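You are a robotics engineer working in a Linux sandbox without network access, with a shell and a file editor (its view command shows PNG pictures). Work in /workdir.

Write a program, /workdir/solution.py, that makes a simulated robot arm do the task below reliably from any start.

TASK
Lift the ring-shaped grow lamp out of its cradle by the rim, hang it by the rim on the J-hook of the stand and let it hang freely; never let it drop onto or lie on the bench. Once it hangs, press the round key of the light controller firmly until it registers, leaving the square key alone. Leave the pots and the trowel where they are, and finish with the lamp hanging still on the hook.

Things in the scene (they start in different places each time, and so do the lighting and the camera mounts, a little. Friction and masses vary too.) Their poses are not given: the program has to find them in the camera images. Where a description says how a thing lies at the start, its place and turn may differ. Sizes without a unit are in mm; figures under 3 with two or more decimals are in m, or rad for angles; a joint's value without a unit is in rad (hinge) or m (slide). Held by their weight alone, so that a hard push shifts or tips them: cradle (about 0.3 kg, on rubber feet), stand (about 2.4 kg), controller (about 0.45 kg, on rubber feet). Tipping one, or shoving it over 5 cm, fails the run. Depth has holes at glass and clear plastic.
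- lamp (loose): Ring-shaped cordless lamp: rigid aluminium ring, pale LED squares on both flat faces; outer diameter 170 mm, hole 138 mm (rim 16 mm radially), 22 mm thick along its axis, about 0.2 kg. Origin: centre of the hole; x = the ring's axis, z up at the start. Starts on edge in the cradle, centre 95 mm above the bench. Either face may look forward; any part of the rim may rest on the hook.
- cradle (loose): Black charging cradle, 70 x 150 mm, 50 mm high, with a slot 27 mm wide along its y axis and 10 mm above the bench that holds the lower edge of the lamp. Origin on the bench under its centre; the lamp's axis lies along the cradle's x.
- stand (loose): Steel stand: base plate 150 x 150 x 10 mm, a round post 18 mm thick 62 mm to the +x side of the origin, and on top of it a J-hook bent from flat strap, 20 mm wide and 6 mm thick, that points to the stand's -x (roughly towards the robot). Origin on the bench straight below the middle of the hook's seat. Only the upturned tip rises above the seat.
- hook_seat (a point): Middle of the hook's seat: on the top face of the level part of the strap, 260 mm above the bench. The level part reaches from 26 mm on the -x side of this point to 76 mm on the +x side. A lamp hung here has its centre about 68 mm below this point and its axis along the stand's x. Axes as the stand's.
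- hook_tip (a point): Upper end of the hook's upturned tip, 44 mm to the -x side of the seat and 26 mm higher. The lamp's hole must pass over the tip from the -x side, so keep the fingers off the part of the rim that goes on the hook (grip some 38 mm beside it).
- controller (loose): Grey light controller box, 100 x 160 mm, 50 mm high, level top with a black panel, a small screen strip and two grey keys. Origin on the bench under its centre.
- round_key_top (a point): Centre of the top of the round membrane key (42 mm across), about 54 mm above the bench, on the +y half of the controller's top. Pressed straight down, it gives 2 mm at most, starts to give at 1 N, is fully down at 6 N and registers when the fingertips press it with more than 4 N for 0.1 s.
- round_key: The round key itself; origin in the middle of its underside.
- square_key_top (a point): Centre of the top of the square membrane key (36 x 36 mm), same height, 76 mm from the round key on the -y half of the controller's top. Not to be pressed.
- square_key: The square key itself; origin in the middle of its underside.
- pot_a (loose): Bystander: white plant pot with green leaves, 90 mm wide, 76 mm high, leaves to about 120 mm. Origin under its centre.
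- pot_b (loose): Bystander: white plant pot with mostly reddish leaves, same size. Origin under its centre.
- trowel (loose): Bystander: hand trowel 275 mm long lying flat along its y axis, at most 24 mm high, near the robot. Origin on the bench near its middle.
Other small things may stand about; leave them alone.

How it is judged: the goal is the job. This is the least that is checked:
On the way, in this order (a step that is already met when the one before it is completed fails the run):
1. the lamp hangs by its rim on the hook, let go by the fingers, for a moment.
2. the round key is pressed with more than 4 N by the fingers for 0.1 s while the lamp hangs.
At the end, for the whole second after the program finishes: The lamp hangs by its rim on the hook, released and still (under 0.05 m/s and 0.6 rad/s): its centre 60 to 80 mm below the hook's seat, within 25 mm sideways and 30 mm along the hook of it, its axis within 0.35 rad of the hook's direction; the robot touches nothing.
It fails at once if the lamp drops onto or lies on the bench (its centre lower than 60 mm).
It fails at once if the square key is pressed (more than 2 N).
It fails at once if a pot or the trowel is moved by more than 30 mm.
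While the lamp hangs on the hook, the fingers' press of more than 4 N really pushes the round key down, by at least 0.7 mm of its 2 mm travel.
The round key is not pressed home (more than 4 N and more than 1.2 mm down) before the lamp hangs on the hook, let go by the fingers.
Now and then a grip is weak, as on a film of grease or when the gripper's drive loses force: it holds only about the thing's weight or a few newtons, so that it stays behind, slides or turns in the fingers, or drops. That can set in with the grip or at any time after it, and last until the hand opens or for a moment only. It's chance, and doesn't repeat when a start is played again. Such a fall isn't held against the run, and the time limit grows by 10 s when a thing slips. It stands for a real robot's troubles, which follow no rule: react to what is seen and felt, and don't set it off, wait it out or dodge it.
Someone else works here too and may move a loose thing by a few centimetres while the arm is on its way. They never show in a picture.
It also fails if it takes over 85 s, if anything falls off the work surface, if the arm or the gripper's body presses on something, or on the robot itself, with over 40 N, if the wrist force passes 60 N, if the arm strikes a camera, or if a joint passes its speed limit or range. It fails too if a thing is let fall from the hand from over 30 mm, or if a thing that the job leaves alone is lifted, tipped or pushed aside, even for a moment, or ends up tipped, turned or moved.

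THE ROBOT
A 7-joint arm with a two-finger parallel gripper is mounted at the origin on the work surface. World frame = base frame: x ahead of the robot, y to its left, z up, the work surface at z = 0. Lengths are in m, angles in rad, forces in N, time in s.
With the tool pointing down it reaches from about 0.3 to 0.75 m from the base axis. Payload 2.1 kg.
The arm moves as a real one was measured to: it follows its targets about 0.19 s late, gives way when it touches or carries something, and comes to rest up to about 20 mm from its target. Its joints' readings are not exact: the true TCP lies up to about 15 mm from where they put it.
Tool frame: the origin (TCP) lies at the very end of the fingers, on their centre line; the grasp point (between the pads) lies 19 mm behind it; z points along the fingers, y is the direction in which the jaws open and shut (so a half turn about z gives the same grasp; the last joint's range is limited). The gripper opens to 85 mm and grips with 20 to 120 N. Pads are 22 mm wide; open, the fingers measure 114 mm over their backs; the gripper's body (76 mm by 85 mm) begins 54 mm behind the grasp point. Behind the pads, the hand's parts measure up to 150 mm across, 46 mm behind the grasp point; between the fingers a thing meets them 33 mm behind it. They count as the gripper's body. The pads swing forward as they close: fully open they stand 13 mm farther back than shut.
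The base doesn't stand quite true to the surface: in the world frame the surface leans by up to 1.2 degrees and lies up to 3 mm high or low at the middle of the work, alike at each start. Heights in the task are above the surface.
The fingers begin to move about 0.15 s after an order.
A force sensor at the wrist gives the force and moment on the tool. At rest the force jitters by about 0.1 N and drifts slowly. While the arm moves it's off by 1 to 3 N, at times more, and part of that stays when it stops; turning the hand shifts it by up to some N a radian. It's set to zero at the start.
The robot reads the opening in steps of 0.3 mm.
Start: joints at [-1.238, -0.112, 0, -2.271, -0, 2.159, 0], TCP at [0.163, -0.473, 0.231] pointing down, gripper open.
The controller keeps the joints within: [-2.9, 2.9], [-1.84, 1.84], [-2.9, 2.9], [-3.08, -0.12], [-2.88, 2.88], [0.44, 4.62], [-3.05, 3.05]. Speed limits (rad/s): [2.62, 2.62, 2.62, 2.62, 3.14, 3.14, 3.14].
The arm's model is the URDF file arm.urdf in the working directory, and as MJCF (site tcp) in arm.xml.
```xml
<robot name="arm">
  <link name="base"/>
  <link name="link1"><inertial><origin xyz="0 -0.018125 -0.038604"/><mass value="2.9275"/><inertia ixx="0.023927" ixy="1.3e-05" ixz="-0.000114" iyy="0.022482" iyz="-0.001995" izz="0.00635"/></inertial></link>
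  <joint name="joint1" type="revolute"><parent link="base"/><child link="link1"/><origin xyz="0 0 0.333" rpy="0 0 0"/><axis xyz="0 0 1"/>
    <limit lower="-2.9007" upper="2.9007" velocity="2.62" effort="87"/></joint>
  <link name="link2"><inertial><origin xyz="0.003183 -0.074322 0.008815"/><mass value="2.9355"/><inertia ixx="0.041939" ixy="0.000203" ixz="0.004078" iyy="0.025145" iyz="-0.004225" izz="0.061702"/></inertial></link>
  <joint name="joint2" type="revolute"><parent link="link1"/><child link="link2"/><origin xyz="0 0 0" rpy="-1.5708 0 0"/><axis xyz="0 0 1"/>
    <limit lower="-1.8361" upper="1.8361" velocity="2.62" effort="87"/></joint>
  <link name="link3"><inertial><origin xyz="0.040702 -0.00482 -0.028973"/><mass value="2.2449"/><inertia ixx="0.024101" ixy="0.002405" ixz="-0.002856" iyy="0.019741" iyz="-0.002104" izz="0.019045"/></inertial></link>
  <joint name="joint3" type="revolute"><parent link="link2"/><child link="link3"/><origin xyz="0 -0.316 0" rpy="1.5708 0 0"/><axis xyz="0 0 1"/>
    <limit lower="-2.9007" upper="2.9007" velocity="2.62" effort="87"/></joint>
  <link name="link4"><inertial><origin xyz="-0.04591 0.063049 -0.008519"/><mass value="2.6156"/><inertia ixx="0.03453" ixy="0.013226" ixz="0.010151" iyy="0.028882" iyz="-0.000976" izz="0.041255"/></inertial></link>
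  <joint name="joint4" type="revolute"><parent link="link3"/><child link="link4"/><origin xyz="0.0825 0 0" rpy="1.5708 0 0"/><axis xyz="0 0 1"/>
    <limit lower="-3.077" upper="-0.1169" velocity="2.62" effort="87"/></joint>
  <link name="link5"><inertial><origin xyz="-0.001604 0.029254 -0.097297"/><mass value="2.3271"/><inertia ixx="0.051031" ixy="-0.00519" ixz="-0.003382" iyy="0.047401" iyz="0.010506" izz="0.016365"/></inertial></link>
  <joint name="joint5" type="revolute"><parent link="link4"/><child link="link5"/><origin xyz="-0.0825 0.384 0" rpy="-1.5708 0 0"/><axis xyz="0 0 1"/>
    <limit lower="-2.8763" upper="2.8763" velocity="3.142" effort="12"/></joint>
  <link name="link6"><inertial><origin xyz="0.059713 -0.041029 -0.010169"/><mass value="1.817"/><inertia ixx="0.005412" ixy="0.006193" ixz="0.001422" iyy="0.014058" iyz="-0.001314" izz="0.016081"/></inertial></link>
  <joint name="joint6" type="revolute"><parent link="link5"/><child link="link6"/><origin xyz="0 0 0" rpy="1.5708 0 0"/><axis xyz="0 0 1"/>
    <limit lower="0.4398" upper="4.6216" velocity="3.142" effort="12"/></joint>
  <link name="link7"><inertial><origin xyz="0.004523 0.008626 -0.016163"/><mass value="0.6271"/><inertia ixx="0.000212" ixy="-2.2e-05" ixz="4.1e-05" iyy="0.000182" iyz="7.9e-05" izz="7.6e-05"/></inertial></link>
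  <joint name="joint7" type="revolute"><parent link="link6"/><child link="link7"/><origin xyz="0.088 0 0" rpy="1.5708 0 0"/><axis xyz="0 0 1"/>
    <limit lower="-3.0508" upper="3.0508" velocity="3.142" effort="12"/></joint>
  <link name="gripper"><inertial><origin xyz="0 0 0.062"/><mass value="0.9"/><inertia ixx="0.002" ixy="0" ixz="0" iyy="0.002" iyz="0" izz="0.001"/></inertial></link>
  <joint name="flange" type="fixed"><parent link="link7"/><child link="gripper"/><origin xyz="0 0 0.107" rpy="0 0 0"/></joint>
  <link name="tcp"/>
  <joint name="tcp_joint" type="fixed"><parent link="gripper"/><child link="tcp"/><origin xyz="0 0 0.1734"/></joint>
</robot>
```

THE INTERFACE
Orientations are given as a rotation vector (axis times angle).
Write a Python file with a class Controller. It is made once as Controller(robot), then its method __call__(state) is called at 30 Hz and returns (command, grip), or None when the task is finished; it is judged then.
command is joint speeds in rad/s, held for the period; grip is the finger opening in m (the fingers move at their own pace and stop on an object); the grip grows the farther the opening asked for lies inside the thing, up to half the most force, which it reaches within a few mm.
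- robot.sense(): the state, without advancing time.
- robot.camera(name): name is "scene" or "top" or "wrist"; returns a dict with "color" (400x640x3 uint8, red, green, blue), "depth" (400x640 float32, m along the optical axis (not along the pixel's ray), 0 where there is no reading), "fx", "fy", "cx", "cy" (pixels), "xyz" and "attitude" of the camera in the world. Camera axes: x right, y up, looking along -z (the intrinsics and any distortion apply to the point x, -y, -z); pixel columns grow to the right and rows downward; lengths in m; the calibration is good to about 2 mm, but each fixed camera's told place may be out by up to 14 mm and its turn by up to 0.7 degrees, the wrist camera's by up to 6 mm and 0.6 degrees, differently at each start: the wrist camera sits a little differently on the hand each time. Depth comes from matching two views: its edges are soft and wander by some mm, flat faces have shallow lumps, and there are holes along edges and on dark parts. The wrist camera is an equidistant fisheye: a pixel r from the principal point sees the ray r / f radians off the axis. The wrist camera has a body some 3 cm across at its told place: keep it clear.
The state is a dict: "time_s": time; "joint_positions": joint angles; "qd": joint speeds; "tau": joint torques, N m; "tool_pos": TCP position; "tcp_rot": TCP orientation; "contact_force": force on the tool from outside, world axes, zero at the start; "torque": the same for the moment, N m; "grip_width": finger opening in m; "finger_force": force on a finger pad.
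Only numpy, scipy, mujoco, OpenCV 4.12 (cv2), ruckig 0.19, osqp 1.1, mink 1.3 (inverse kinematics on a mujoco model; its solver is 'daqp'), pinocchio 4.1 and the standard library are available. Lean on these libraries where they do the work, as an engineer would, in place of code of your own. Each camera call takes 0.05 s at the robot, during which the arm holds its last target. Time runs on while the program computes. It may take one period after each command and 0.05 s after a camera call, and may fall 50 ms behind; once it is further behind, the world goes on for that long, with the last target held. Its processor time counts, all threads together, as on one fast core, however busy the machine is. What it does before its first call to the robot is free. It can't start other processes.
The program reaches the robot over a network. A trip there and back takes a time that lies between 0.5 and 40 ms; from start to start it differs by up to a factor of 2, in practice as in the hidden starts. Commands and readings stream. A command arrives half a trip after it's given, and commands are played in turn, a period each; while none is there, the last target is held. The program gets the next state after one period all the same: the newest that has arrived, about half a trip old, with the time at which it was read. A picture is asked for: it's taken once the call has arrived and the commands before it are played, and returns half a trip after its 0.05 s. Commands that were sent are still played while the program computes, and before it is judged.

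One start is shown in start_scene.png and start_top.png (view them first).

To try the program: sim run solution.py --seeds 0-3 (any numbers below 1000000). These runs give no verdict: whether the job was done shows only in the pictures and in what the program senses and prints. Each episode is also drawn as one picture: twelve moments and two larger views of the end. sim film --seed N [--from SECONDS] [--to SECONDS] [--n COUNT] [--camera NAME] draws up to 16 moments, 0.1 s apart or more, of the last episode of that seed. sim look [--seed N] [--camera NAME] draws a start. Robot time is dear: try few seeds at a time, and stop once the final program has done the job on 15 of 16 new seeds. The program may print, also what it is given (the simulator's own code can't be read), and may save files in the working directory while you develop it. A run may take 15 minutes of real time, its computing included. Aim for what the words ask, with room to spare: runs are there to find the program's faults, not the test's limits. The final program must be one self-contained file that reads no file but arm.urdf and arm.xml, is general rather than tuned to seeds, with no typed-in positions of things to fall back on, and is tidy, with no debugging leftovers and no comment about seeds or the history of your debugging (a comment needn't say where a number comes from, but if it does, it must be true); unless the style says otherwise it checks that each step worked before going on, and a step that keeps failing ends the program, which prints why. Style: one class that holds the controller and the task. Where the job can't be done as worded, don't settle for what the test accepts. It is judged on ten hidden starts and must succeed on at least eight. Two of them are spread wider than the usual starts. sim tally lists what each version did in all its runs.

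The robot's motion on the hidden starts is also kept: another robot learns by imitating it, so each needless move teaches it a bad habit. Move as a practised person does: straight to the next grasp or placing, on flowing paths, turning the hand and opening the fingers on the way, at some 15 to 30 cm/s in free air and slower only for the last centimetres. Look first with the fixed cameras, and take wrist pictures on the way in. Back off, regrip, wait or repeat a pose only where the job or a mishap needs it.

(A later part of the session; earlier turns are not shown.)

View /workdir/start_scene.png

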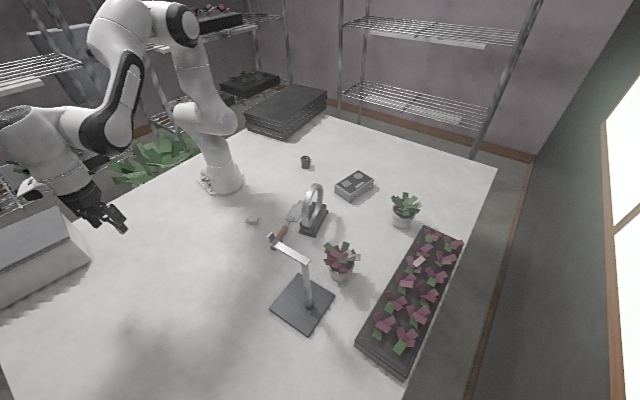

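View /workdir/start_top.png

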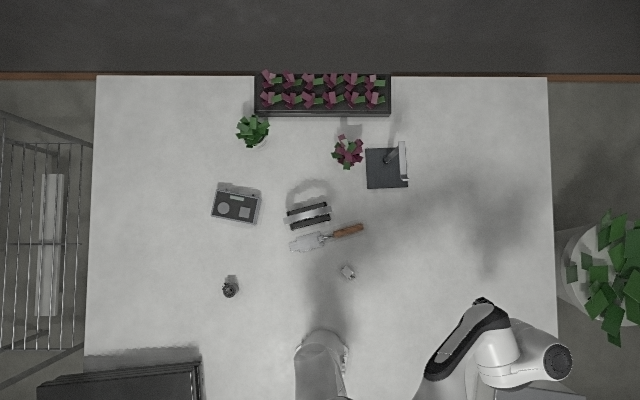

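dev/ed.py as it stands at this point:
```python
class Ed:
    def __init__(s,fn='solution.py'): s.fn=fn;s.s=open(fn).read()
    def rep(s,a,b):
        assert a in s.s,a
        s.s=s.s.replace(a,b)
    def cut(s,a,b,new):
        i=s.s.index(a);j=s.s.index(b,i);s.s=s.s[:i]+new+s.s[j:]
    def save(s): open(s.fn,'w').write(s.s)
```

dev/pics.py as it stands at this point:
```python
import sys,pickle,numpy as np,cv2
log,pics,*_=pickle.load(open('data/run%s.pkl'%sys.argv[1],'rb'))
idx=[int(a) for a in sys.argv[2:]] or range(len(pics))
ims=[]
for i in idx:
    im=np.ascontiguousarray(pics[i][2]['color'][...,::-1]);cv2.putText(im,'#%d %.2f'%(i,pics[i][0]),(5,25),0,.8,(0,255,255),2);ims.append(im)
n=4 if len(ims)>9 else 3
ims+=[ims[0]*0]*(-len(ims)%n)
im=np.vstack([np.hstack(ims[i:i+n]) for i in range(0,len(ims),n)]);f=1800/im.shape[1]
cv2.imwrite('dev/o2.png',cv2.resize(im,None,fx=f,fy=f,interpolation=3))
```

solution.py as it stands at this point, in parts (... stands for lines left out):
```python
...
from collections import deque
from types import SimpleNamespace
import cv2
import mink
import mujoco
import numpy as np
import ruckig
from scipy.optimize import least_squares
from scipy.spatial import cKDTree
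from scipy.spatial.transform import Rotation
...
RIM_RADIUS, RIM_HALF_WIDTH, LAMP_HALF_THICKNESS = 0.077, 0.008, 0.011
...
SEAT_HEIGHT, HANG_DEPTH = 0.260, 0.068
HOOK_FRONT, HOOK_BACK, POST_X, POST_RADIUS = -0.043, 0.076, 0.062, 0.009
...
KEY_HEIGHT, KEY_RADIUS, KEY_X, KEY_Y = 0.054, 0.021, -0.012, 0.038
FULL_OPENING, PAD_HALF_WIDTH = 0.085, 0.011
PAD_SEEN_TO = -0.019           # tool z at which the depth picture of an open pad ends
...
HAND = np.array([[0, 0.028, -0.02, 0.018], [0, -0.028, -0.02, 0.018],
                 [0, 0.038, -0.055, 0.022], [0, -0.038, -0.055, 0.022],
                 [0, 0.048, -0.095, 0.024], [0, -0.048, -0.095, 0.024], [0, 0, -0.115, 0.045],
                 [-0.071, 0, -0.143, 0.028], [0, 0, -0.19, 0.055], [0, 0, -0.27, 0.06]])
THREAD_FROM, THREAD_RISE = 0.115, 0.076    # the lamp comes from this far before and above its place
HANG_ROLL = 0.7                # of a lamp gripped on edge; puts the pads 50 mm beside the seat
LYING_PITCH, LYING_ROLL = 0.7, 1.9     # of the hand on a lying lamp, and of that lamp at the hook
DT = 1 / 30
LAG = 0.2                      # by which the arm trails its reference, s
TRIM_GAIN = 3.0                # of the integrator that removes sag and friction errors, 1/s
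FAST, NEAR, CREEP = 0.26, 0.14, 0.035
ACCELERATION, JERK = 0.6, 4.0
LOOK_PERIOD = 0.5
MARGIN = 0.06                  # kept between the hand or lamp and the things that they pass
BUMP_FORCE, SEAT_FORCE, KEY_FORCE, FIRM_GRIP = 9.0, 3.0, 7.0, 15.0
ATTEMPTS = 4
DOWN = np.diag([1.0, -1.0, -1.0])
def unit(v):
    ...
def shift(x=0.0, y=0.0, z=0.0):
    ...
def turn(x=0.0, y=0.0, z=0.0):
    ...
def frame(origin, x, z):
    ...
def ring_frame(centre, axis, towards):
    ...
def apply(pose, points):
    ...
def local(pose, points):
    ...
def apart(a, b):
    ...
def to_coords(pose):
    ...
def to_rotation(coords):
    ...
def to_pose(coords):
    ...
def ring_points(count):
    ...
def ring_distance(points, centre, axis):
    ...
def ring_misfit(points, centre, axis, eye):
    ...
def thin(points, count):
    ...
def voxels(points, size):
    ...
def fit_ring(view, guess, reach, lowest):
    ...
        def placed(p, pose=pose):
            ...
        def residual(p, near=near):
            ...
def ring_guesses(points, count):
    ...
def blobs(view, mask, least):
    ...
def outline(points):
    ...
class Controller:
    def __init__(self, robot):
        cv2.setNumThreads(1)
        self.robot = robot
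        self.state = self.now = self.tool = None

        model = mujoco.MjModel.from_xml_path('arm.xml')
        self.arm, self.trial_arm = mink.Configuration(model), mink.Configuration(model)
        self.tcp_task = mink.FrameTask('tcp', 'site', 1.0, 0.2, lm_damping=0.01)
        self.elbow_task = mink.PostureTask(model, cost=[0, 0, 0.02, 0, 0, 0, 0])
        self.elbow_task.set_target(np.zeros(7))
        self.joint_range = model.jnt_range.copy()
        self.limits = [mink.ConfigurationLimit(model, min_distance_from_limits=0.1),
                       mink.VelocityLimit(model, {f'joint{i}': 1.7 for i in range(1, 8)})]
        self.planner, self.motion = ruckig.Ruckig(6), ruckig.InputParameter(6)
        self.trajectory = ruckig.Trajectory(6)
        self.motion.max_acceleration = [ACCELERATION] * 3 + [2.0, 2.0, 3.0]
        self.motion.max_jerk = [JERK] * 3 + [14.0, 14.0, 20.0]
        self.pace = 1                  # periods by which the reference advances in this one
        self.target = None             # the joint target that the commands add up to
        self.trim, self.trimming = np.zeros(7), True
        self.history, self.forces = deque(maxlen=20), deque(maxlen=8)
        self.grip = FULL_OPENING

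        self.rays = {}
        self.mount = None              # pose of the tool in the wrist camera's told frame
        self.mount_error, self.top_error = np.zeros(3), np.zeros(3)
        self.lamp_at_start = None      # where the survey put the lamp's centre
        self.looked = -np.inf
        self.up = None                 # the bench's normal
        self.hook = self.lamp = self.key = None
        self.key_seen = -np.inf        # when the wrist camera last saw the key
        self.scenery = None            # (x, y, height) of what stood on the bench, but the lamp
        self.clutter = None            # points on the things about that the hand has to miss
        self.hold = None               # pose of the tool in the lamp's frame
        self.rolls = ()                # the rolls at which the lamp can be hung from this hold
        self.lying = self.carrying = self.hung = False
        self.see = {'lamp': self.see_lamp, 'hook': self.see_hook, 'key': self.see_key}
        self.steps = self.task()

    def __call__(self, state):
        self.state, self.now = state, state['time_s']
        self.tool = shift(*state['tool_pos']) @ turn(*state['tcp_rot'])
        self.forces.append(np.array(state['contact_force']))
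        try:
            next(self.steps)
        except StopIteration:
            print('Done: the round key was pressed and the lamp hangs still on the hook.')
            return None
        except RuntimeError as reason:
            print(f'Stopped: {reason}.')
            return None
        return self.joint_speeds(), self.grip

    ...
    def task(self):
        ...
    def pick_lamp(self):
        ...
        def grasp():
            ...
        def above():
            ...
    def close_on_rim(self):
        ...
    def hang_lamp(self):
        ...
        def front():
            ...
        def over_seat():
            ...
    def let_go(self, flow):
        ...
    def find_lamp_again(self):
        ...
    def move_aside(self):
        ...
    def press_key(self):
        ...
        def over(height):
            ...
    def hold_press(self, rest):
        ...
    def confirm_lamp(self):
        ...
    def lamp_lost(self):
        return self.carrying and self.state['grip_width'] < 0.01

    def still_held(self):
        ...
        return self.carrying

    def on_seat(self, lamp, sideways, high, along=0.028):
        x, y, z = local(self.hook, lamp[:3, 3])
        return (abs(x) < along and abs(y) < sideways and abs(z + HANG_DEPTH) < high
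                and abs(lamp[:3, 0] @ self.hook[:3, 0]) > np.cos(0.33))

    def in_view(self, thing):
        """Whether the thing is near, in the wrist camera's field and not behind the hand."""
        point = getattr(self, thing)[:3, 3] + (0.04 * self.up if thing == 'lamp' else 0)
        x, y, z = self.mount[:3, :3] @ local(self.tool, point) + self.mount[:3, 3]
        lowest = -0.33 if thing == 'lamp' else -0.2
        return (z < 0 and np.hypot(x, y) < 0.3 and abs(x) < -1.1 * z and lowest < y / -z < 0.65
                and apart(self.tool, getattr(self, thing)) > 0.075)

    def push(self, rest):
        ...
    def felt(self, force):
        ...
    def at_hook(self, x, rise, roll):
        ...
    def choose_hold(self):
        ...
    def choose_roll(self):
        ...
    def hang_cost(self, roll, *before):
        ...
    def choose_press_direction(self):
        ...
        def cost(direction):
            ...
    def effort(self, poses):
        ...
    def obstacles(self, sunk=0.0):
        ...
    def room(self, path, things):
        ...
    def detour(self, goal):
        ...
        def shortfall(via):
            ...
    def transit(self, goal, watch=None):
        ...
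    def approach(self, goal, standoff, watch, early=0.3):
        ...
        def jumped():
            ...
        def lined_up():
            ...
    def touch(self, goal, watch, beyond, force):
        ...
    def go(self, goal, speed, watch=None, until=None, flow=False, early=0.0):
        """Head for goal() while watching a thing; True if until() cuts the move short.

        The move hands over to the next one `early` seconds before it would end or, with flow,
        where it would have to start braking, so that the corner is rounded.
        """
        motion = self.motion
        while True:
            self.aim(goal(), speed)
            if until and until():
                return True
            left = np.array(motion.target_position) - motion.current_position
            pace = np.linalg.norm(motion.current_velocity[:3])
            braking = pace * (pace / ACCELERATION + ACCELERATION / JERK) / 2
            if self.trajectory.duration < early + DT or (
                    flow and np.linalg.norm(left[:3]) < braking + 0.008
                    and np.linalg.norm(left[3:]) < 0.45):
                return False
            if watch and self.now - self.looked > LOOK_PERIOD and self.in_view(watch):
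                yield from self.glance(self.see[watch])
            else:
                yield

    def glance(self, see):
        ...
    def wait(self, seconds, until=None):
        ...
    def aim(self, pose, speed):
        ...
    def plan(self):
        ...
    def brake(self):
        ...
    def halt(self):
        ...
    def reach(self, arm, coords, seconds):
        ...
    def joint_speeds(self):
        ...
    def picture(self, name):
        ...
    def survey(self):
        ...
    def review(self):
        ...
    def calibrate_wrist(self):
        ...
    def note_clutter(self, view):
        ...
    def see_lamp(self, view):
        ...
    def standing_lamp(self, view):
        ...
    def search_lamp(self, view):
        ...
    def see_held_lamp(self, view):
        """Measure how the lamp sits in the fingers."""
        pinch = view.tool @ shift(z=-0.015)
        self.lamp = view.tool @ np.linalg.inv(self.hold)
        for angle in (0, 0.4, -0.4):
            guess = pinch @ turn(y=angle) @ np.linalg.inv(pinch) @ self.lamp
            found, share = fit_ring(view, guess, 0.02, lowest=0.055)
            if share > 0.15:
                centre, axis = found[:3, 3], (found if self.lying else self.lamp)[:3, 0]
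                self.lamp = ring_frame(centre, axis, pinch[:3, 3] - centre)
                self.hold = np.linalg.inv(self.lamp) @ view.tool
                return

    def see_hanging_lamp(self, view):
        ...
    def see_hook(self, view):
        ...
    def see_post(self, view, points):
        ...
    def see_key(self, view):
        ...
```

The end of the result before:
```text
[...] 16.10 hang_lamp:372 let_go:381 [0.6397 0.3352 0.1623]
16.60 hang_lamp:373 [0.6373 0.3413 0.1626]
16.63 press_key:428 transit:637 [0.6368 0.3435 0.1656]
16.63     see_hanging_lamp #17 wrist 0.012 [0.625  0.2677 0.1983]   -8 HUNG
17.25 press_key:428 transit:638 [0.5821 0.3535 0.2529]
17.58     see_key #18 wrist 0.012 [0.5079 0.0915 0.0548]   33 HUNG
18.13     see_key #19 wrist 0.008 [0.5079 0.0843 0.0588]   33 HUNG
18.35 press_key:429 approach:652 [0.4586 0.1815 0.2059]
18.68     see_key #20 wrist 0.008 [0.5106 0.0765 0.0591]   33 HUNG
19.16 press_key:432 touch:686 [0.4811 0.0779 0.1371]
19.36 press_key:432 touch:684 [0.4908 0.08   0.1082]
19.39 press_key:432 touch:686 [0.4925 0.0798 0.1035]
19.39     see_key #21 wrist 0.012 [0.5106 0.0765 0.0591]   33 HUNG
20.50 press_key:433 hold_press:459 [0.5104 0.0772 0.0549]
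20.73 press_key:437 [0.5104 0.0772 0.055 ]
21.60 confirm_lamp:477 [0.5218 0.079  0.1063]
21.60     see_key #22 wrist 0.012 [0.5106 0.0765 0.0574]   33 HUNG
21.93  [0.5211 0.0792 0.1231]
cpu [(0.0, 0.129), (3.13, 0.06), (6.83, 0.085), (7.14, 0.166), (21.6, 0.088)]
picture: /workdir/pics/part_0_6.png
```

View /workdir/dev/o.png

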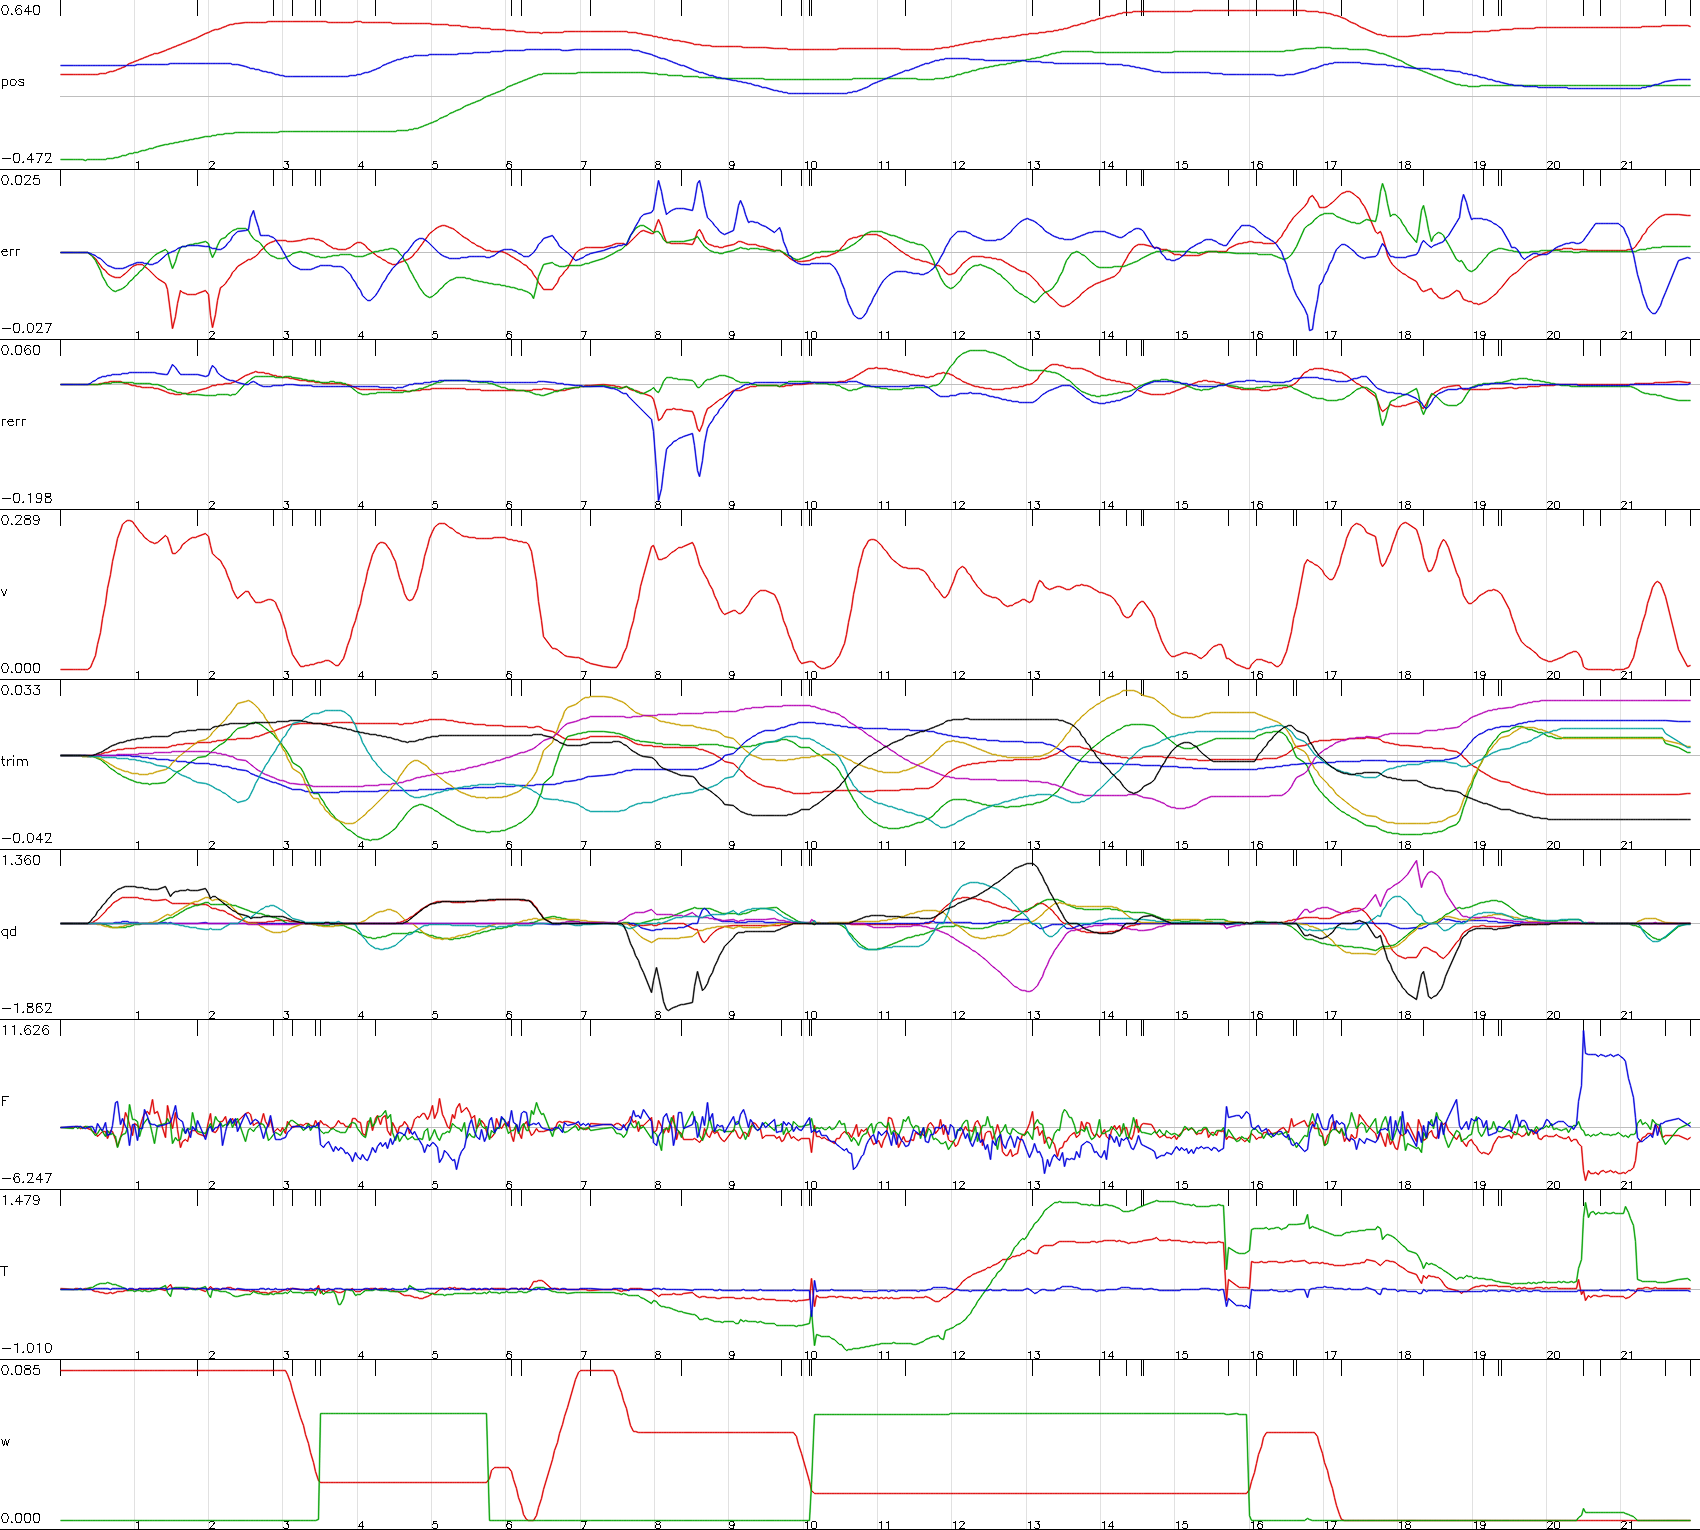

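```bash
cd /workdir/dev; python - <<'E'
from ed import Ed
e=Ed('../solution.py')
e.cut("    def in_view","    def push",'''    def worth_a_look(self, thing):
        """Whether a wrist picture is due and the thing is near and not behind the hand."""
        pose = getattr(self, thing)
        if self.now - self.looked < LOOK_PERIOD or apart(self.tool, pose) < 0.075:
            return False
        x, y, z = apply(self.mount, local(self.tool, pose[:3, 3]))
        lowest = -0.3 if thing == 'lamp' else -0.22
        return apart(self.tool, pose) < 0.16 or (
            np.hypot(x, y) < 0.3 and abs(x) < -1.1 * z and lowest * -z < y < 0.65 * -z)

''')
e.rep("if watch and self.now - self.looked > LOOK_PERIOD and self.in_view(watch):","if watch and self.worth_a_look(watch):")
e.save()
E
cat > inj2.py <<'E'

Logged = Controller
class Controller(Logged):
    _t0=None;_g=None;_done=False
    def __call__(s,st):
        r=super().__call__(st)
        if r is None: return r
        if s._t0 is None and s.carrying and WHEN(s): s._t0=s.now;s._g=st['grip_width']-.0007;print('inject at',s.now)
        if s._t0 is not None and (s.grip>0 or UNTIL(s)): s._done=True
        if s._t0 is not None and not s._done:
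            if s.now>s._t0+.3: s._g+=np.clip((st['finger_force']-FORCE)*3e-6,-1e-5,3e-5)
            return r[0],s._g
        return r
FLUSH=60
E
cd ..; mk(){ cat solution.py dev/tail.py dev/$3 > dev/inj_$1.py; echo "$2" >> dev/inj_$1.py; }
mk c "WHEN=lambda s:s.tool[2,3]>.2;UNTIL=lambda s:False;FORCE=3.5" inj2.py
sim run dev/inj_c.py --seeds 7;  python dev/an.py 11 | grep -v see_key
```

View /workdir/dev/o.png

```text
seed 7: ran (20.05 s)
  peaks (forces smoothed over 0.04 s; joint_speed as a share of its limit): {'wrist_N': 3.24, 'joint_speed': 0.44}
  printed:
    log 11
    inject at 4.1167
    The lamp is not on the seat; placing it again.
    The lamp is not on the seat; placing it again.
    The lamp is not on the seat; placing it again.
    The lamp is not on the seat; placing it again.
    Stopped: the lamp could not be seated on the hook.
seed 7 drawn, picture: /workdir/pics/film_25_7.png
1 run
0.00 pick_lamp:300 transit:640 [ 0.1631 -0.4719  0.2295]
0.00     see_lamp #1 top 0.020 [ 0.4857 -0.3587  0.0906]  -44
0.00     see_hook #1 top 0.004 [0.6721 0.0363 0.2611]   16
0.81     see_lamp #2 wrist 0.012 [ 0.4768 -0.3751  0.0918]  -45
1.58     see_lamp #3 wrist 0.016 [ 0.4789 -0.3707  0.095 ]  -45
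1.70 pick_lamp:301 approach:654 [ 0.3899 -0.3955  0.2416]
2.13     see_lamp #4 wrist 0.012 [ 0.4786 -0.3681  0.0952]  -45
2.68 pick_lamp:305 [ 0.4768 -0.3744  0.1701]
2.68     see_lamp #5 wrist 0.000 [ 0.4786 -0.3681  0.0952]  -45
2.93 pick_lamp:307 close_on_rim:319 [ 0.4796 -0.3689  0.1456]
2.93     see_hook #6 top 0.012 [0.665  0.0269 0.2611]   16
3.35 pick_lamp:307 close_on_rim:321 [ 0.4815 -0.37    0.1456]
3.38 pick_lamp:312 [ 0.4815 -0.3702  0.1459]
4.12 hang_lamp:340 transit:640 [ 0.4779 -0.3674  0.2   ]
5.55 hang_lamp:342 approach:654 [ 0.525  -0.1292  0.3111]
5.92     see_held_lamp #7 wrist 0.012 [ 0.0006 -0.0004  0.0503]   90 centre in tool [ 0.0017 -0.0006  0.0503]
5.92     see_hook #7 wrist 0.020 [0.6822 0.0199 0.2652]   15 lamp in hook [-0.1551 -0.0145  0.0013]
6.47     see_hook #8 wrist 0.004 [0.6833 0.0268 0.268 ]   15 lamp in hook [-0.096  -0.0105  0.0001]
6.78 hang_lamp:355 [0.6275 0.0283 0.3091]
7.17 hang_lamp:356 touch:688 [0.668  0.0585 0.3058]
7.38 hang_lamp:356 touch:686 [0.6722 0.0572 0.2863]
7.41 hang_lamp:356 touch:688 [0.6723 0.0567 0.2826]
7.41     see_hook #9 wrist 0.004 [0.6788 0.0317 0.2677]   15 lamp in hook [-0.0012 -0.0066 -0.0265]
8.95 hang_lamp:367 [0.672  0.0631 0.2223]
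8.95     see_held_lamp #10 wrist 0.040 [ 0.0006 -0.0004  0.0503]   90 centre in tool [ 0.0017 -0.0006  0.0503]
8.95     see_hook #10 wrist 0.004 [0.6769 0.0339 0.2672]   15 lamp in hook [ 0.0004 -0.0025 -0.0842]
9.29 hang_lamp:369 [0.6707 0.0631 0.2184]
9.82 hang_lamp:355 [0.6767 0.06   0.2705]
10.29 hang_lamp:356 touch:688 [0.669  0.0634 0.3106]
10.53 hang_lamp:356 touch:686 [0.6643 0.0627 0.2866]
10.56 hang_lamp:356 touch:688 [0.6639 0.0628 0.2819]
10.56     see_hook #11 wrist 0.004 [0.6798 0.0327 0.2679]   15 lamp in hook [-0.0089  0.0011 -0.0276]
11.84 hang_lamp:367 [0.672  0.0647 0.224 ]
11.84     see_held_lamp #12 wrist 0.044 [ 0.0006 -0.0004  0.0503]   90 centre in tool [ 0.0017 -0.0006  0.0503]
11.84     see_hook #12 wrist 0.004 [0.677  0.0339 0.2672]   15 lamp in hook [ 0.001  -0.0007 -0.083 ]
12.22 hang_lamp:369 [0.6728 0.0642 0.2184]
12.72 hang_lamp:355 [0.6788 0.0612 0.2671]
13.19 hang_lamp:356 touch:688 [0.6698 0.0631 0.3113]
13.43 hang_lamp:356 touch:686 [0.6643 0.0629 0.2872]
13.46 hang_lamp:356 touch:688 [0.6639 0.063  0.2825]
13.46     see_hook #13 wrist 0.004 [0.6791 0.0325 0.2679]   15 lamp in hook [-0.0081  0.0014 -0.0271]
14.74 hang_lamp:367 [0.6712 0.0649 0.2239]
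14.74     see_held_lamp #14 wrist 0.076 [ 0.0006 -0.0004  0.0503]   90 centre in tool [ 0.0017 -0.0006  0.0503]
14.74     see_hook #14 wrist 0.004 [0.6779 0.034  0.2672]   15 lamp in hook [-0.0008 -0.0001 -0.0832]
15.12 hang_lamp:369 [0.6719 0.0643 0.2183]
15.62 hang_lamp:355 [0.6786 0.0609 0.267 ]
16.09 hang_lamp:356 touch:688 [0.6707 0.0625 0.3115]
16.32 hang_lamp:356 touch:686 [0.6653 0.0624 0.2875]
16.36 hang_lamp:356 touch:688 [0.6649 0.0625 0.2828]
16.36     see_hook #15 wrist 0.004 [0.6792 0.0324 0.2679]   15 lamp in hook [-0.0072  0.0007 -0.0268]
17.63 hang_lamp:367 [0.6712 0.0651 0.2239]
17.63     see_held_lamp #16 wrist 0.084 [ 0.0006 -0.0004  0.0503]   90 centre in tool [ 0.0017 -0.0006  0.0503]
17.63     see_hook #16 wrist 0.004 [0.6769 0.0338 0.2672]   15 lamp in hook [ 0.0002  0.0001 -0.0832]
18.01 hang_lamp:369 [0.6719 0.0645 0.2184]
18.51  [0.6782 0.0609 0.2668]
cpu [(0.0, 0.157), (2.93, 0.069), (8.95, 0.06), (11.84, 0.063), (14.74, 0.1), (17.63, 0.105)]
```

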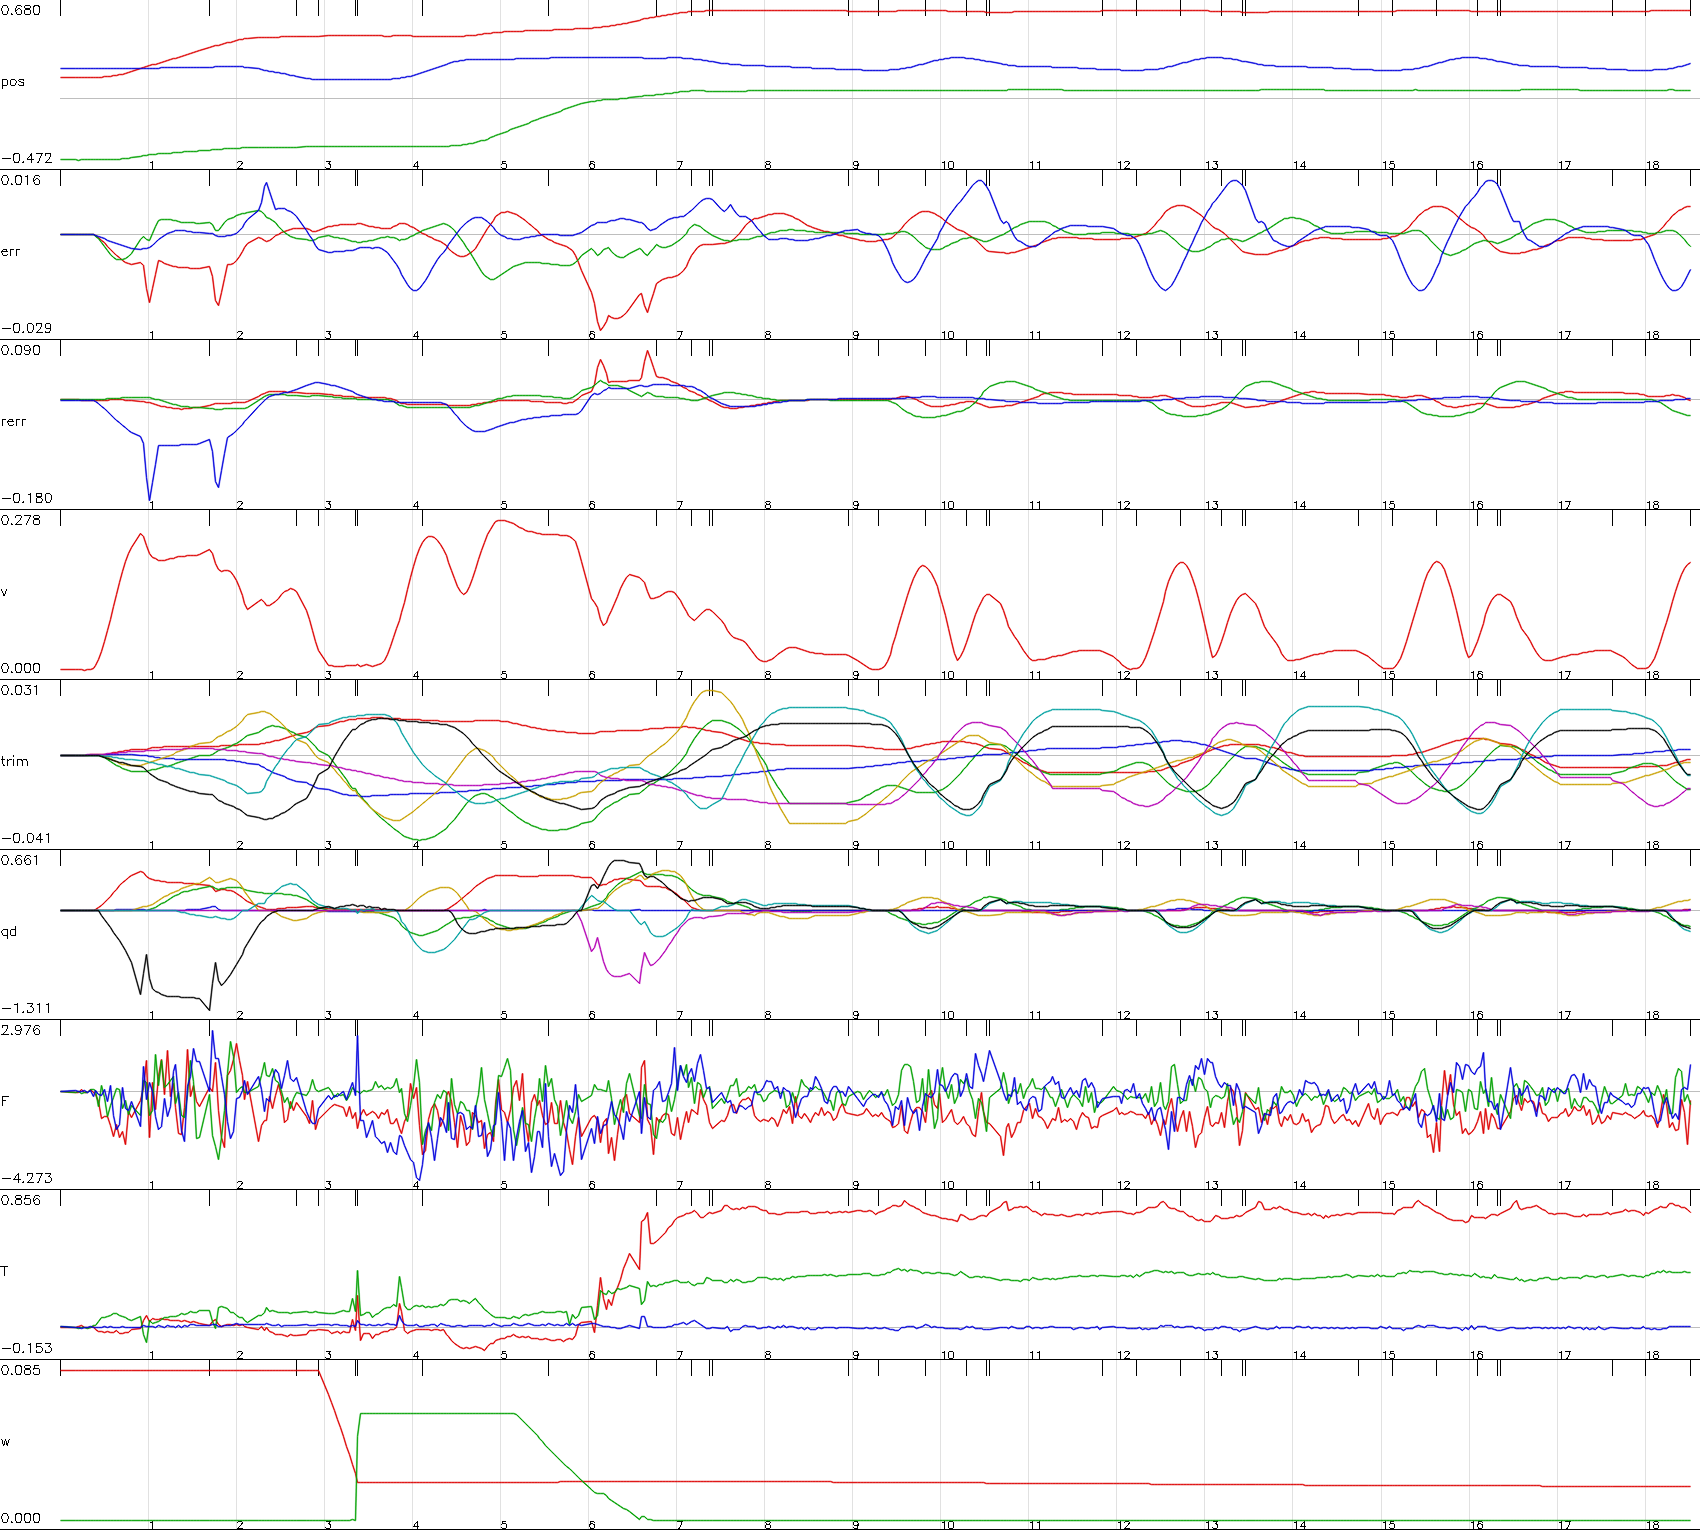

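```bash
cd /workdir/dev; python - <<'E'
from ed import Ed
e=Ed('../solution.py')
e.rep("return self.carrying and self.state['grip_width'] < 0.01","return self.carrying and (self.state['grip_width'] < 0.01 or self.now - self.squeezed > 0.2)")
e.rep("""        self.forces.append(np.array(state['contact_force']))
""","""        self.forces.append(np.array(state['contact_force']))
        if state['finger_force'] > 0.2:
            self.squeezed = self.now
""")
e.rep("""        self.grip = FULL_OPENING

""","""        self.grip = FULL_OPENING
        self.squeezed = -np.inf        # when a pad last felt something

""")
e.rep('"""Measure how the lamp sits in the fingers."""','"""Measure how the lamp sits in the fingers; whether it is seen there."""')
e.rep("""                self.hold = np.linalg.inv(self.lamp) @ view.tool
                return
""","""                self.hold = np.linalg.inv(self.lamp) @ view.tool
                return True
        return False
""")
e.save()
e=Ed('inj2.py');e.rep("-.0007","");e.rep("3e-6,-1e-5,3e-5","1.1e-6,-1e-5,4e-5");e.save()
E
cd ..; mk(){ cat solution.py dev/tail.py dev/$3 > dev/inj_$1.py; echo "$2" >> dev/inj_$1.py; }
mk c "WHEN=lambda s:True;UNTIL=lambda s:False;FORCE=3.5" inj2.py
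sim run dev/inj_c.py --seeds 6;  python dev/an.py 12 | grep -v see_key; python dev/pics.py 12
```

View /workdir/dev/o.png

```text
seed 6: stopped at 23.52 s: the program stopped with an error, or used up its computing time (23.52 s)
  peaks (forces smoothed over 0.04 s; joint_speed as a share of its limit): {'wrist_N': 9.38, 'joint_speed': 0.43}
  printed:
    Traceback (most recent call last):
      File "/workdir/dev/inj_c.py", line 1080, in __call__
        r=super().__call__(st)
      File "/workdir/dev/inj_c.py", line 1072, in __call__
        pickle.dump((s._log,s._pics,s._ev,s.mount,s.mount_error),open('data/run%d.pkl'%s._k,'wb'))
        ~~~~~~~~~~~^^^^^^^^^^^^^^^^^^^^^^^^^^^^^^^^^^^^^^^^^^^^^^^^^^^^^^^^^^^^^^^^^^^^^^^^^^^^^^^
    OSError: [Errno 27] File too large
    log 12
    inject at 3.525
    The lamp slipped out of the fingers.
    Done: the round key was pressed and the lamp hangs still on the hook.
seed 6 drawn, picture: /workdir/pics/film_26_6.png
1 run
Traceback (most recent call last):
  File "/workdir/dev/an.py", line 6, in <module>
    log,pics,ev,mount,me=pickle.load(open('data/run%s.pkl'%sys.argv[1],'rb'))
                         ~~~~~~~~~~~^^^^^^^^^^^^^^^^^^^^^^^^^^^^^^^^^^^^^^^^^
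_pickle.UnpicklingError: pickle data was truncated
Traceback (most recent call last):
  File "/workdir/dev/pics.py", line 2, in <module>
    log,pics,*_=pickle.load(open('data/run%s.pkl'%sys.argv[1],'rb'))
                ~~~~~~~~~~~^^^^^^^^^^^^^^^^^^^^^^^^^^^^^^^^^^^^^^^^^
_pickle.UnpicklingError: pickle data was truncated
```

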